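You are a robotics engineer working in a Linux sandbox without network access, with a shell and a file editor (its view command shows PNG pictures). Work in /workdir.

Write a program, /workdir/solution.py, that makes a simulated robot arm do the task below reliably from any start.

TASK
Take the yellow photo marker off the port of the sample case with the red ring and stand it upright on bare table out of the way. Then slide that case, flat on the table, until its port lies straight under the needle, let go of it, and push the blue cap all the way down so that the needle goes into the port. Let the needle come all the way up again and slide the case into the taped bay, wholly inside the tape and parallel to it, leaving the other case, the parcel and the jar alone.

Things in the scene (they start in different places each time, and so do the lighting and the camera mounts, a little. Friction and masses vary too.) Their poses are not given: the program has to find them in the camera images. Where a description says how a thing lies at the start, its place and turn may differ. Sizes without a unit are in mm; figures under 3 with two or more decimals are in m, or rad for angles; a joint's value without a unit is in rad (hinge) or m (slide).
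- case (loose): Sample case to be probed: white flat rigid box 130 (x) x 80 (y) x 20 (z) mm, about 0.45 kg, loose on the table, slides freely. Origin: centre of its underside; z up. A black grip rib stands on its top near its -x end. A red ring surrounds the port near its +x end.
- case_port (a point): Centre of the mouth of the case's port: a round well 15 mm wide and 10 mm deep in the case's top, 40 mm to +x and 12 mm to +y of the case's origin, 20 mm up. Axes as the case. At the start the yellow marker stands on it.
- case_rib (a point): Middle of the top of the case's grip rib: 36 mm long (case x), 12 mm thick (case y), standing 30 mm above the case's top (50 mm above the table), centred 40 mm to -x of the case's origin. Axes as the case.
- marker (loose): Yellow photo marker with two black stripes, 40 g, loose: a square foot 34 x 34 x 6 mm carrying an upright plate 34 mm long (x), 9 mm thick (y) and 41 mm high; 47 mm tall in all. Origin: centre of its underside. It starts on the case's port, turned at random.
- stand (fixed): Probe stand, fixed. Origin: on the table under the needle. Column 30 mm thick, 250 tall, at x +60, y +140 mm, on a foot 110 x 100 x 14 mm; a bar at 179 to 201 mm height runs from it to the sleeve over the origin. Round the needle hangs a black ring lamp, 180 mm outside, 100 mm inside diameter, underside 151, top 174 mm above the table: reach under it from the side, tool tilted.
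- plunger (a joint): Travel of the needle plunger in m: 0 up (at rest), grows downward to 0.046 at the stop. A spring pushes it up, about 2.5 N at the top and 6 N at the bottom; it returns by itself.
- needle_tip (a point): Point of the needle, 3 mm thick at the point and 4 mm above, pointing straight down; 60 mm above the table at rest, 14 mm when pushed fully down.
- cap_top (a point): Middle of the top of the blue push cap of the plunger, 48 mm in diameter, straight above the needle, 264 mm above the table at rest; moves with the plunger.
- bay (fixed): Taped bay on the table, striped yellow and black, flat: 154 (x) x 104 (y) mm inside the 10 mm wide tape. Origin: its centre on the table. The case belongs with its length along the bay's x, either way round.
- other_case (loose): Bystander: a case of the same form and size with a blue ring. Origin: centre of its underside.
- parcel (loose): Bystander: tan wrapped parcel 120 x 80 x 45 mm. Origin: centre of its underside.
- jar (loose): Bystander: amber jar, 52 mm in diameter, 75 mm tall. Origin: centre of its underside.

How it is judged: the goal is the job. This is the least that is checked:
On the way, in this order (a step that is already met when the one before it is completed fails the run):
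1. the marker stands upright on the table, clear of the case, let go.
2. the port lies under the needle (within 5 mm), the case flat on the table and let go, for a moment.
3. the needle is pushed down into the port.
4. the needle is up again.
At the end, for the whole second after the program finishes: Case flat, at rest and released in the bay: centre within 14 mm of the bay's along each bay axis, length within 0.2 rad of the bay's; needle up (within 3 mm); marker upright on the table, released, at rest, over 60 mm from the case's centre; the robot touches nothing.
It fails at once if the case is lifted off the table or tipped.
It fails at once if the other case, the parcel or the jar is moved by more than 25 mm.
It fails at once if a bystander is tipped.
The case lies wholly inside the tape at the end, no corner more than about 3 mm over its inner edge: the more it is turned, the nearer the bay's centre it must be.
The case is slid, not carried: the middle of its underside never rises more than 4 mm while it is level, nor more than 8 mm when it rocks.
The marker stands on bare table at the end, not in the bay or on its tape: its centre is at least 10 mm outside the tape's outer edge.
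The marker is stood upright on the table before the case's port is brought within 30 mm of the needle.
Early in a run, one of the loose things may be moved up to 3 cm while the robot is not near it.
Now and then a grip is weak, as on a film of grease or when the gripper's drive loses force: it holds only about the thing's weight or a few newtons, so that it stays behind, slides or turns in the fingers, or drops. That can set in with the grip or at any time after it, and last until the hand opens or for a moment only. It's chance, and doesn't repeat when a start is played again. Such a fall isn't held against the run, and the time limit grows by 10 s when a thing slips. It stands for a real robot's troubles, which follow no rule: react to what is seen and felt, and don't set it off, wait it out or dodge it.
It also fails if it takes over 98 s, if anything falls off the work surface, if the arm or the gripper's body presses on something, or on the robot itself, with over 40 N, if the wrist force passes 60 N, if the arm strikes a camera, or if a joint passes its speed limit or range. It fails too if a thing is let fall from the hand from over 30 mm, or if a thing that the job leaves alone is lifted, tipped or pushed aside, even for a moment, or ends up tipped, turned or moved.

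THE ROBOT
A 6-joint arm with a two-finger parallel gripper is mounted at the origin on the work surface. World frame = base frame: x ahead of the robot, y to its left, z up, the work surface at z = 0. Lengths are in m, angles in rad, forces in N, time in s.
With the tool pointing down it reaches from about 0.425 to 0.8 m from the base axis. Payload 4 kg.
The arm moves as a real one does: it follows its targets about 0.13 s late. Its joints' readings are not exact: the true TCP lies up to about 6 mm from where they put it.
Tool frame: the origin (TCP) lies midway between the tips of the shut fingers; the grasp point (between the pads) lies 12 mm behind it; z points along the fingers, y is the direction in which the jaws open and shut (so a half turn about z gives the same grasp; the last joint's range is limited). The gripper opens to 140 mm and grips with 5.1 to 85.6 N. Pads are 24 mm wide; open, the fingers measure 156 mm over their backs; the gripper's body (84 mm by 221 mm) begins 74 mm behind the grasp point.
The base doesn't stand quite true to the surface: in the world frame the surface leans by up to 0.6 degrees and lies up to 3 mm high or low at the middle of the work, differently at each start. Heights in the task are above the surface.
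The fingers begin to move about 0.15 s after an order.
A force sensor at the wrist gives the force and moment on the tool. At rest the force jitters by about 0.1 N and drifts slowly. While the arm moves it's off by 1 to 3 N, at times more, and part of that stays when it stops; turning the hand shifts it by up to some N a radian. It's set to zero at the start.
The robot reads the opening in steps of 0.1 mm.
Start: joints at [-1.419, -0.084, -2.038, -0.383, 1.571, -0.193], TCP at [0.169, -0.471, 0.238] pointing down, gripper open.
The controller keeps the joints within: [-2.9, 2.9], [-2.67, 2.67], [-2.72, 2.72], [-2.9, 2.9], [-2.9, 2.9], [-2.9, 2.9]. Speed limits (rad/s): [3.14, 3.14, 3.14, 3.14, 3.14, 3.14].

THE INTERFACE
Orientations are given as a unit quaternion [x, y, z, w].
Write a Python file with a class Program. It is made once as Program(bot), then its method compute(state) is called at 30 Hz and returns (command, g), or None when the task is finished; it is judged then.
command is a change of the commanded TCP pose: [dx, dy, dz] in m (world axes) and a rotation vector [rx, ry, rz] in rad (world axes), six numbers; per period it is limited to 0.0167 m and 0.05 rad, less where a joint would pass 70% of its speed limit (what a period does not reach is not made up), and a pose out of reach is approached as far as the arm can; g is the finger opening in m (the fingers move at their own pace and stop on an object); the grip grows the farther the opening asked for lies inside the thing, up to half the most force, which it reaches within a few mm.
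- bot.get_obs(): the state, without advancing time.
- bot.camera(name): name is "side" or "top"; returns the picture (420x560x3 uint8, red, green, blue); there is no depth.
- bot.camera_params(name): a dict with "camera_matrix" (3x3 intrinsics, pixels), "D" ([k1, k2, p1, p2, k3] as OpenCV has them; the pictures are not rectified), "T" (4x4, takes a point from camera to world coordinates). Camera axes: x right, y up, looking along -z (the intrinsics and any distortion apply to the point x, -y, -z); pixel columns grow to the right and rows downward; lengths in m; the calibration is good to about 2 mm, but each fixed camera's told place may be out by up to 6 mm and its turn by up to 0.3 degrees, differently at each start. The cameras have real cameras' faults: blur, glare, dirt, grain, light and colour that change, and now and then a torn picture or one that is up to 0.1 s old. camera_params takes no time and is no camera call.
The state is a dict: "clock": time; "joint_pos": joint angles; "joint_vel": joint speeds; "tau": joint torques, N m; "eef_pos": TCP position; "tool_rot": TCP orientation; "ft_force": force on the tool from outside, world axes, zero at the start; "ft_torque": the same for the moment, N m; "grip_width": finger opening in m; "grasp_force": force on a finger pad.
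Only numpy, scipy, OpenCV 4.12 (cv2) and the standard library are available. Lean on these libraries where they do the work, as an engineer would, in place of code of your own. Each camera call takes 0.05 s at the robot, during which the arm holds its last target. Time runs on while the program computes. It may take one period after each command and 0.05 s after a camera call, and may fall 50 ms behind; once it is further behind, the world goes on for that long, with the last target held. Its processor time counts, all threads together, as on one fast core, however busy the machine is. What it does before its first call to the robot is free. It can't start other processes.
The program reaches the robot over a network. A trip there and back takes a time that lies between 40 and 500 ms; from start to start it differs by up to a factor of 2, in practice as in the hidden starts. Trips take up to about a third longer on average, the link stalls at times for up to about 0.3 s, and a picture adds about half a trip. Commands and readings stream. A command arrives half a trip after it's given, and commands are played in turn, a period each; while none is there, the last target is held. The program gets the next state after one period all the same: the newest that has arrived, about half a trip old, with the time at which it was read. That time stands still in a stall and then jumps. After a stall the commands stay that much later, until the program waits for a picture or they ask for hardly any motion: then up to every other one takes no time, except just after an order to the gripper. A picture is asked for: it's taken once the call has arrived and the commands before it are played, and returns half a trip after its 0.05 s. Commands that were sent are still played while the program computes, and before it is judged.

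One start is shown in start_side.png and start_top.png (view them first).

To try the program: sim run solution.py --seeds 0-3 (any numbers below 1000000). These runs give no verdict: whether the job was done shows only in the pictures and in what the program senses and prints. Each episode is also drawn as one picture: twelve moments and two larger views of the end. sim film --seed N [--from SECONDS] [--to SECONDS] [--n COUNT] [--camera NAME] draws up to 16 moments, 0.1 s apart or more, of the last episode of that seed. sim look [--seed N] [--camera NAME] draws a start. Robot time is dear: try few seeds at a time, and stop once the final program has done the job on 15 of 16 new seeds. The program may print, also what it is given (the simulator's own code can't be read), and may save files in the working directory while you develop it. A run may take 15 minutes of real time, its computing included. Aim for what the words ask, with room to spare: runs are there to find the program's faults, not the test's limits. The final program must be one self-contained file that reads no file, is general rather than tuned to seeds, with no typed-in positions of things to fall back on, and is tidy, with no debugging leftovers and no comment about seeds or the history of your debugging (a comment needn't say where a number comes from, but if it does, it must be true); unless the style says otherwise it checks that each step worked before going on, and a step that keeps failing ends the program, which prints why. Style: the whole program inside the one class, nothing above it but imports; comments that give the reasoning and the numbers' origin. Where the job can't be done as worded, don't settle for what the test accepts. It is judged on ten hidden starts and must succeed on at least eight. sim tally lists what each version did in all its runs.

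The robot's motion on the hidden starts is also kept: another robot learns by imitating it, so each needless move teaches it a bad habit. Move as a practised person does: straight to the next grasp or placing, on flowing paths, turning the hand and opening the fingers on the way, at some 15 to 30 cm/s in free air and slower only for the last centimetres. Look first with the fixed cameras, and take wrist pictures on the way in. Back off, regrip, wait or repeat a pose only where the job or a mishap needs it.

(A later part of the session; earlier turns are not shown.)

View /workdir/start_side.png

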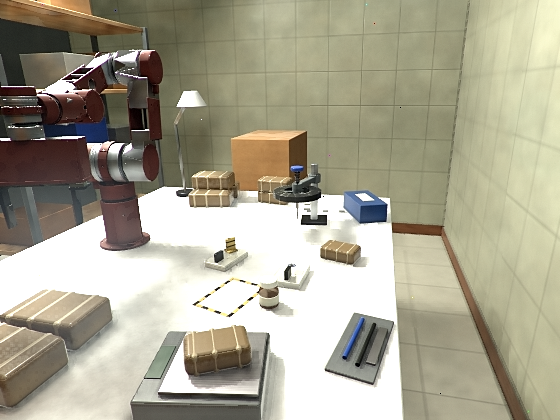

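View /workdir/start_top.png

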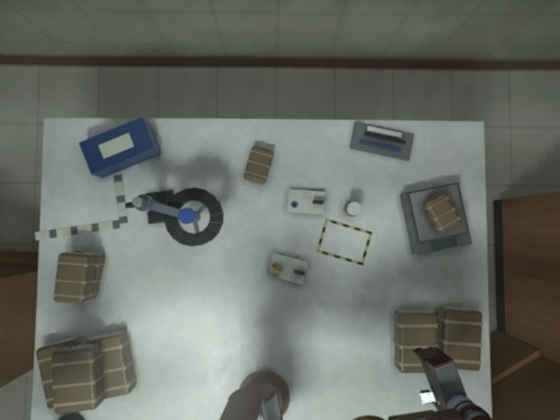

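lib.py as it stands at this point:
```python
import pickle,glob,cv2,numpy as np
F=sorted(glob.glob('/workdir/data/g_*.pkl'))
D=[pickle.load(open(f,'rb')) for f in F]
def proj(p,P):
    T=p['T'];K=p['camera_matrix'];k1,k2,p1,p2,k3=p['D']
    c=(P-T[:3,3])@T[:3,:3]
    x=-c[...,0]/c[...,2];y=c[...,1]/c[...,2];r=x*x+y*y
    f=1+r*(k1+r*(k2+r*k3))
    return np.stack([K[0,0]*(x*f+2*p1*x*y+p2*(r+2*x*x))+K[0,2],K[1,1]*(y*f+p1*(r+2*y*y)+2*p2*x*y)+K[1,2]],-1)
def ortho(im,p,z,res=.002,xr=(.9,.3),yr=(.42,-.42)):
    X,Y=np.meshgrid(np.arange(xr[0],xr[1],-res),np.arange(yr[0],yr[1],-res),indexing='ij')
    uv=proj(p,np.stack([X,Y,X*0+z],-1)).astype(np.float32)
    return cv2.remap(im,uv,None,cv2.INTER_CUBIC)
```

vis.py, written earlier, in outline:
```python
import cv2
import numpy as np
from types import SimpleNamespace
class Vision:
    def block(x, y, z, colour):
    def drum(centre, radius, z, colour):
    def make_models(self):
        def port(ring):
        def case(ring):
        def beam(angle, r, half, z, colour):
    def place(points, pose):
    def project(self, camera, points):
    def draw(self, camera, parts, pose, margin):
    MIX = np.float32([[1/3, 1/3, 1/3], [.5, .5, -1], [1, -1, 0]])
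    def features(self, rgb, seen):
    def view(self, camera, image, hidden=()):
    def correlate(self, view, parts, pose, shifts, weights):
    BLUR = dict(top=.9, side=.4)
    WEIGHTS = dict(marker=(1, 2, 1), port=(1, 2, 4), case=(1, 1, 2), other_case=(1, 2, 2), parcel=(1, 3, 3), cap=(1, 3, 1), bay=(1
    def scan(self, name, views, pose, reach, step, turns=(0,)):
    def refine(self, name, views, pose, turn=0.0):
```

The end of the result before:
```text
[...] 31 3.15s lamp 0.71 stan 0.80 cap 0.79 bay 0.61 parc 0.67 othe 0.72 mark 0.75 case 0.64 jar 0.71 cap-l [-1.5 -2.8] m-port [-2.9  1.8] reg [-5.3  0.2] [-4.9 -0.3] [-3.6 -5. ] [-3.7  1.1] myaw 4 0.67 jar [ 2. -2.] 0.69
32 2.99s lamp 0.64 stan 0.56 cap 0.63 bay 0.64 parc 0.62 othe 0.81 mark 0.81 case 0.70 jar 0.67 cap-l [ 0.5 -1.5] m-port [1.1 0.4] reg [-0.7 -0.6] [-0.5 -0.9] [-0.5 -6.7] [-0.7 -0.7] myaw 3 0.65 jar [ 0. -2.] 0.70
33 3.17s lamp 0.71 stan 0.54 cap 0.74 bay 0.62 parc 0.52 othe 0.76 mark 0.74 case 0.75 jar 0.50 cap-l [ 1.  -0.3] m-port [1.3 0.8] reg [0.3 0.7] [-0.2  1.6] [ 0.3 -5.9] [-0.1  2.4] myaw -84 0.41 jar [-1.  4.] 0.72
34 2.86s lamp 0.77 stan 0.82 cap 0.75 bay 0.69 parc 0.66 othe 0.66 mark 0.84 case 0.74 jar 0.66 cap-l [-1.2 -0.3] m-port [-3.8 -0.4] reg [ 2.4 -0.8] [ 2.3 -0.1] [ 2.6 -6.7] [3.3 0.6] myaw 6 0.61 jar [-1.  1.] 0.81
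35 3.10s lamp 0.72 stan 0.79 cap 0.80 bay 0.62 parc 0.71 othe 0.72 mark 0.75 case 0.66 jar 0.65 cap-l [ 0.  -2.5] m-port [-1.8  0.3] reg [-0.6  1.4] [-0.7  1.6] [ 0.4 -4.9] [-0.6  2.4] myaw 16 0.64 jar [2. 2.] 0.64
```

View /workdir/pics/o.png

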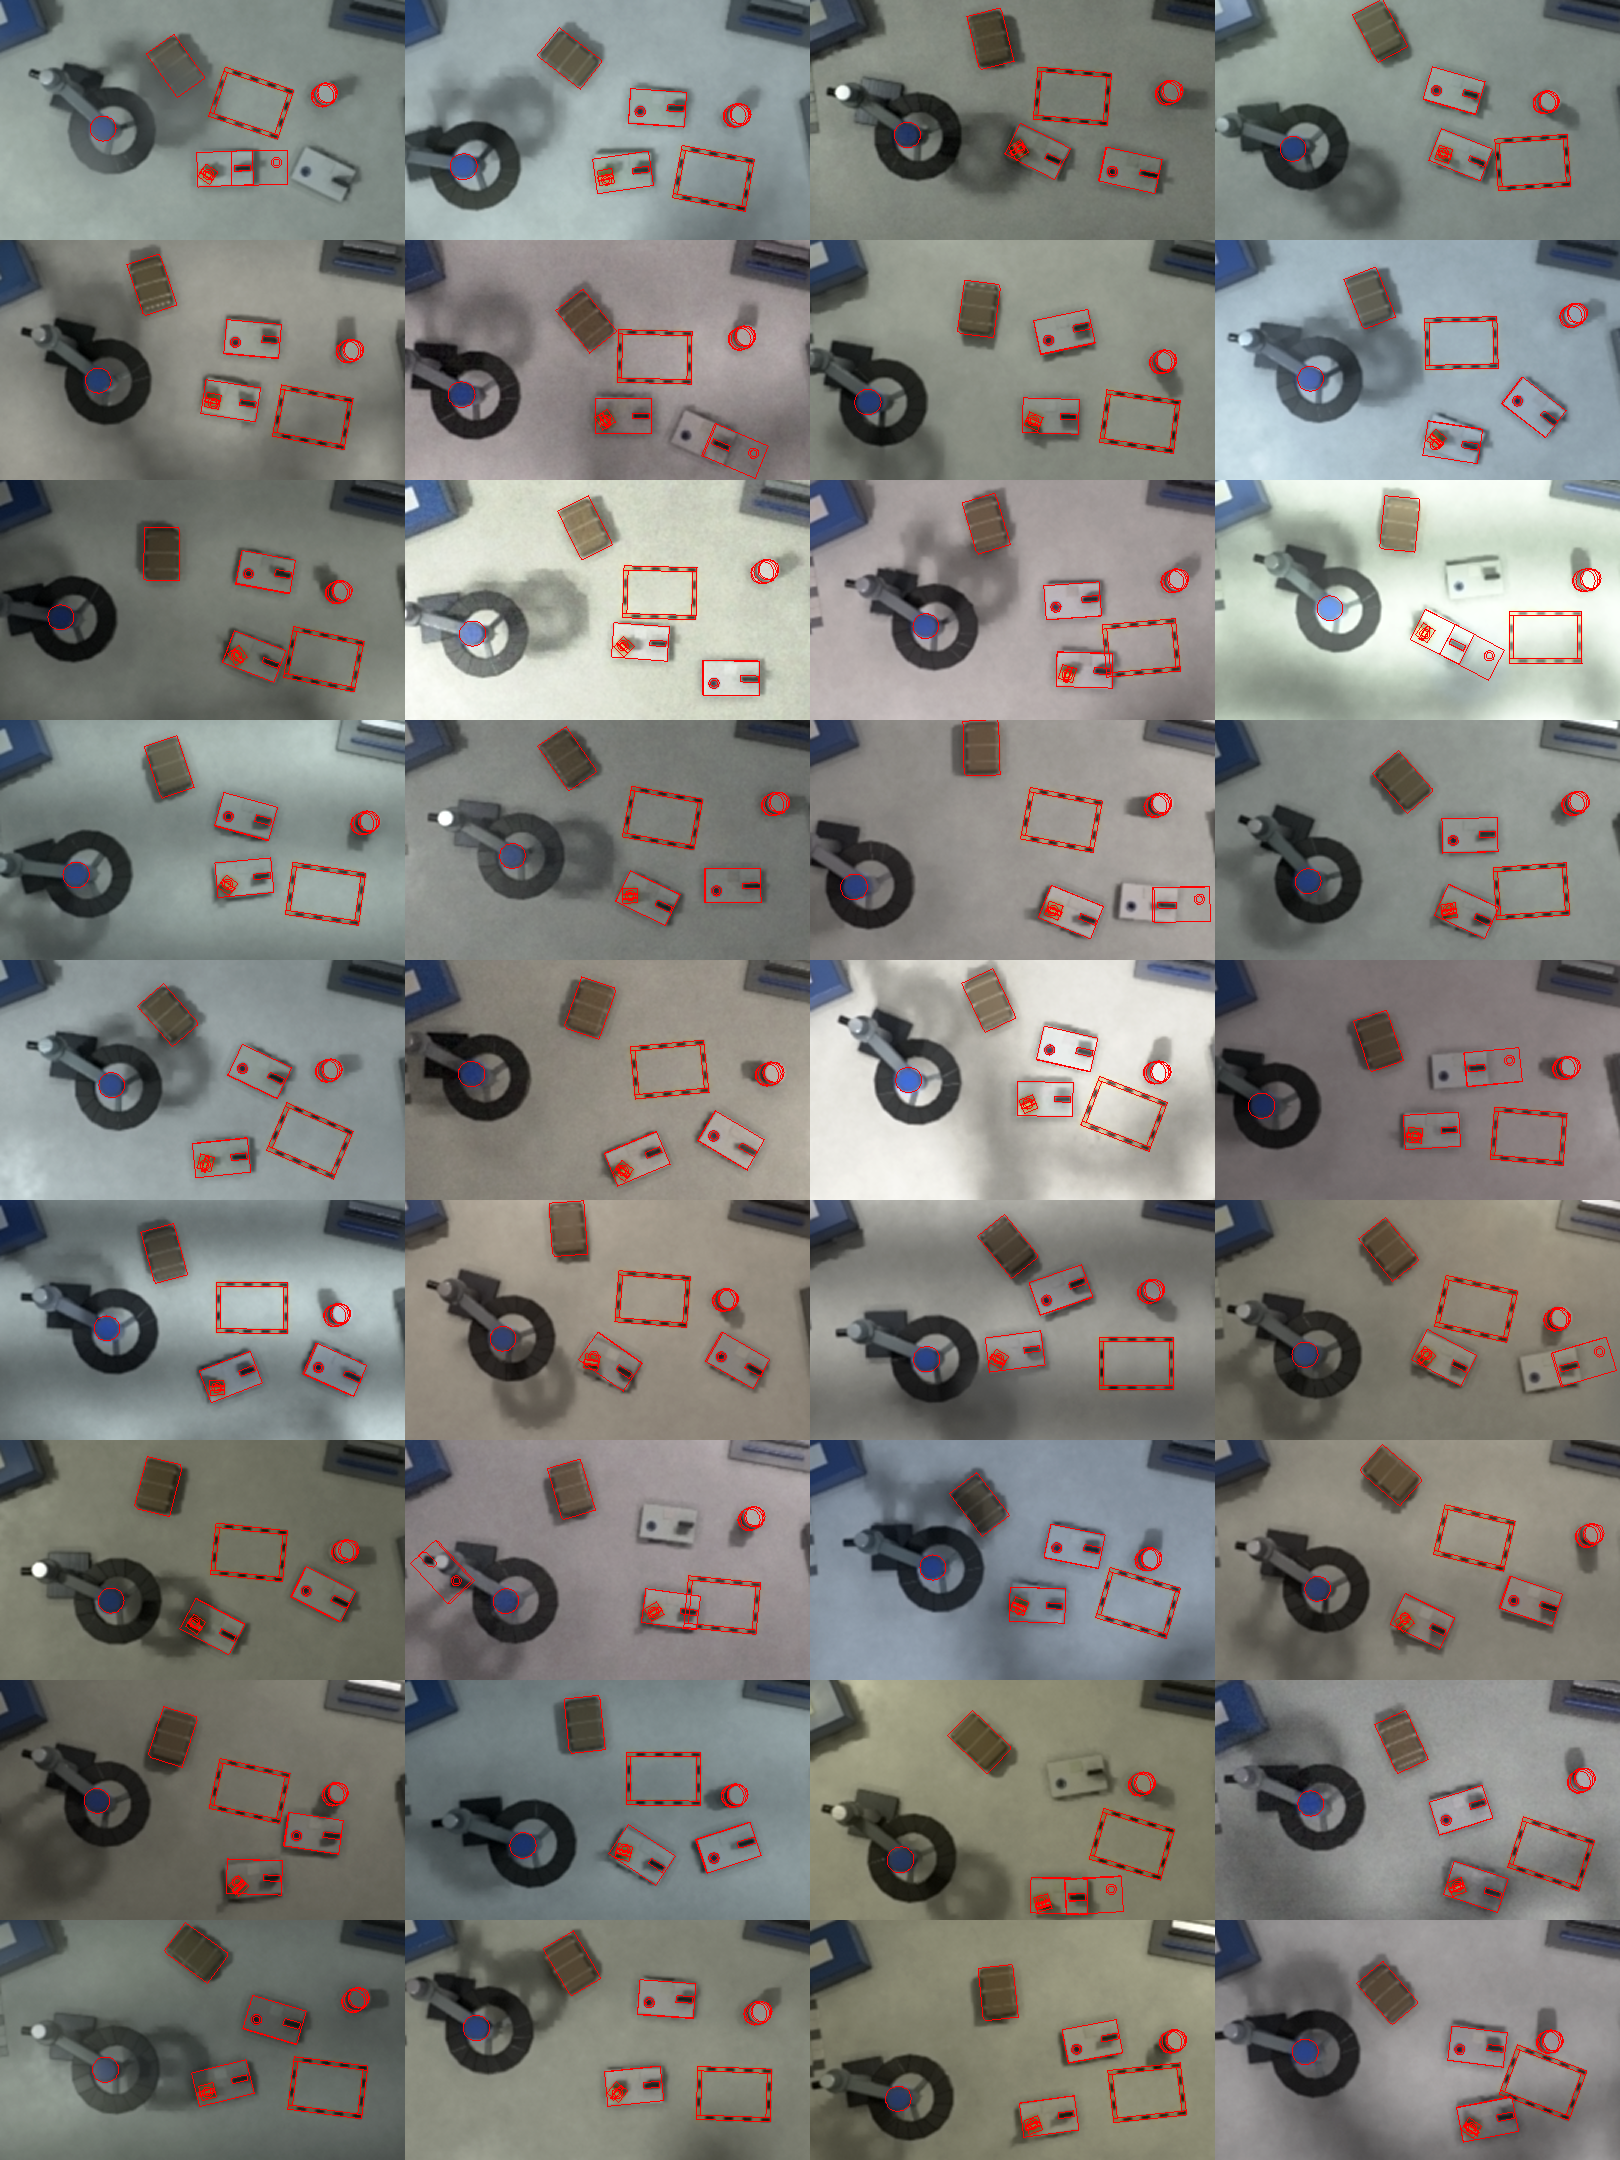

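```bash
cd /workdir; cat > s7.py <<'E'
from lib import *
from vis import Vision
res=pickle.load(open('data/res.pkl','rb'))
def avg(name,z,half,sel,cam='top',vert=False,key=None,c=(0,0),up=0):
    acc=[]
    for n,(d,(P,R)) in enumerate(zip(D,res)):
        if not sel(n): continue
        V=Vision();V.cameras={c:dict(d[c+'_p'],shift=np.zeros(2)) for c in('top','side')}
        V.cameras['side']['shift']=R[key or 'bay'][0]
        t=np.linspace(-half,half,450);X,Y=np.meshgrid(t,-t)
        if vert:
            v=d['side_p']['T'][:2,3]-P[name][:2];a=np.arctan2(v[1],v[0])+np.pi/2
            pts=V.place(np.stack([X,0*X+c[1],Y+z],-1),(*P[name][:2],a))
        else: pts=V.place(np.stack([X+c[0],Y+c[1],0*X+z],-1),P[name])
        im=cv2.remap(np.mean(d[cam],0).astype(np.float32),V.project(cam,pts).astype(np.float32),None,cv2.INTER_CUBIC)
        b=np.percentile(np.r_[im[0],im[-1],im[:,0],im[:,-1]],65,axis=0); acc.append(im/b)
    a=np.mean(acc,0); o=(a*170).clip(0,255).astype(np.uint8)[:,:,::-1].copy()
    for m in np.arange(-int(half*100),int(half*100)+1): 
        u=int((m*.01/half+1)/2*449);L=12 if m==0 else 5; cv2.line(o,(u,0),(u,L),(0,0,255));cv2.line(o,(0,u),(L,u),(0,0,255))
    return o,a
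ok=lambda n:n not in(0,5,11,14,19,23,25,30)
al=lambda n:True
A=[avg('other_case',.02,.08,ok),avg('bay',0,.11,al),avg('stand',.174,.12,lambda n:res[n][0]['stand'][2]%6.283<.6 or res[n][0]['stand'][2]%6.283>5.6),avg('stand',.2,.15,al,c=(.04,.08)),
 avg('marker',.0235,.05,al,'side',True,'marker'),avg('jar',.04,.06,al,'side',True,c=(0,-.026)),avg('jar',.075,.06,al),avg('parcel',.045,.09,al)]
cv2.imwrite('pics/o.png',np.vstack([np.hstack([a[0] for a in A[i:i+4]]) for i in(0,4)]))
np.set_printoptions(precision=2,suppress=True)
a=A[0][1];print([ (r,a[int(225-(12+r)/80*225),int(225+40/80*225)]) for r in range(0,18,3)],a[225,112],a[150,225])
print(A[4][1][100:350:12,225]);print(A[5][1][20:400:15,225]);print(A[7][1][225,200],A[2][1][225,350])
print(np.degrees([r[0]['stand'][2] for r in res]))
E
python3 s7.py
```

View /workdir/pics/o.png

```text
[(0, array([0.24, 0.27, 0.35], dtype=float32)), (3, array([0.27, 0.3 , 0.38], dtype=float32)), (6, array([0.36, 0.39, 0.46], dtype=float32)), (9, array([0.54, 0.56, 0.63], dtype=float32)), (12, array([0.77, 0.78, 0.84], dtype=float32)), (15, array([0.94, 0.95, 1.01], dtype=float32))] [0.26 0.26 0.25] [1.01 1.01 1.02]
[[0.96 0.92 0.7 ]
 [1.03 0.97 0.67]
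 [1.03 0.96 0.59]
 [0.91 0.82 0.42]
 [0.83 0.73 0.35]
 [0.76 0.67 0.34]
 [0.53 0.44 0.22]
 [0.43 0.35 0.19]
 [0.57 0.49 0.27]
 [0.69 0.62 0.34]
 [0.77 0.69 0.39]
 [0.76 0.68 0.38]
 [0.57 0.48 0.25]
 [0.43 0.35 0.17]
 [0.53 0.44 0.21]
 [0.62 0.53 0.25]
 [0.66 0.56 0.23]
 [0.65 0.54 0.19]
 [0.66 0.55 0.2 ]
 [0.74 0.64 0.3 ]
 [0.69 0.6  0.29]]
[[1.03 1.04 1.06]
 [1.03 1.04 1.06]
 [1.03 1.04 1.06]
 [1.03 1.04 1.06]
 [1.06 1.08 1.1 ]
 [0.71 0.69 0.66]
 [0.64 0.61 0.59]
 [0.66 0.63 0.61]
 [0.68 0.63 0.61]
 [0.35 0.25 0.2 ]
 [0.37 0.25 0.2 ]
 [0.37 0.24 0.19]
 [0.33 0.21 0.16]
 [0.34 0.22 0.18]
 [0.36 0.25 0.21]
 [0.6  0.54 0.52]
 [0.72 0.69 0.67]
 [0.67 0.64 0.61]
 [0.68 0.65 0.62]
 [0.67 0.64 0.61]
 [0.65 0.63 0.6 ]
 [0.49 0.44 0.4 ]
 [0.15 0.07 0.04]
 [0.28 0.19 0.17]
 [0.61 0.56 0.56]
 [0.75 0.73 0.73]]
[0.61 0.53 0.43] [0.28 0.29 0.29]
[342.12  15.2   -2.54   8.59 345.09  -1.98 351.4   -8.59  14.14   9.42
 347.86 344.8   16.91  -8.59 350.36 337.31  -5.62  -2.31 264.14  55.91
  -2.15 345.35   2.3  349.8    5.19 351.24   2.86  -8.59 344.96   5.12
 347.46  -0.9   -6.14 121.73  10.63   6.75]
```

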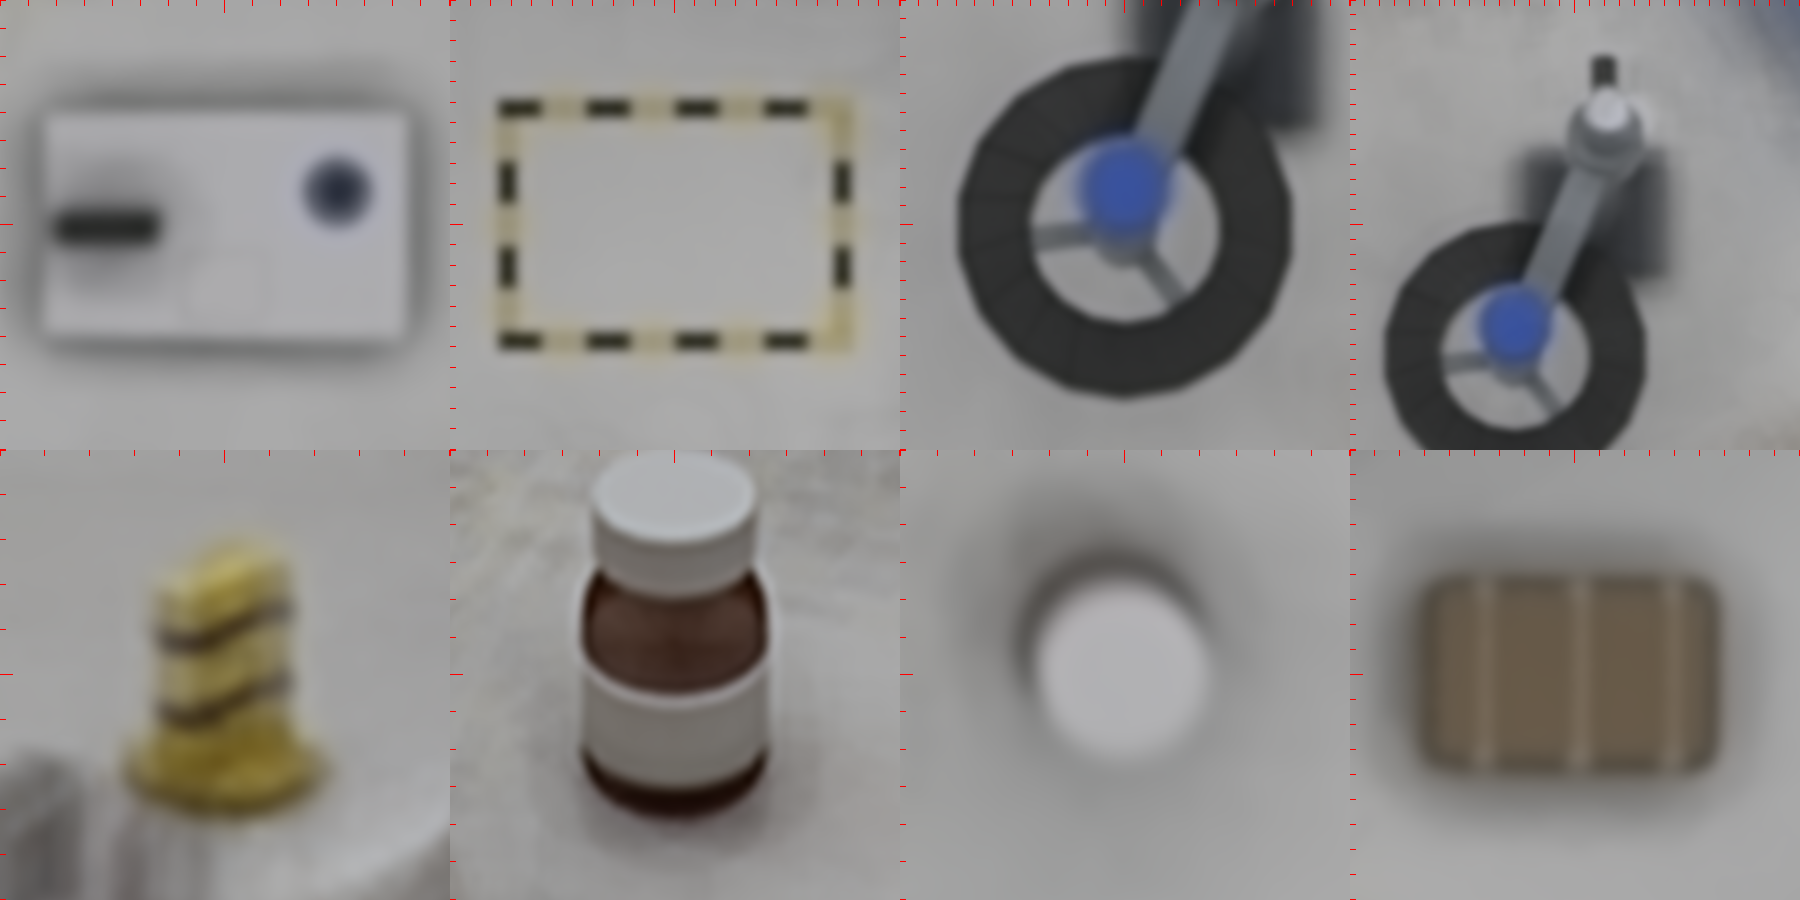

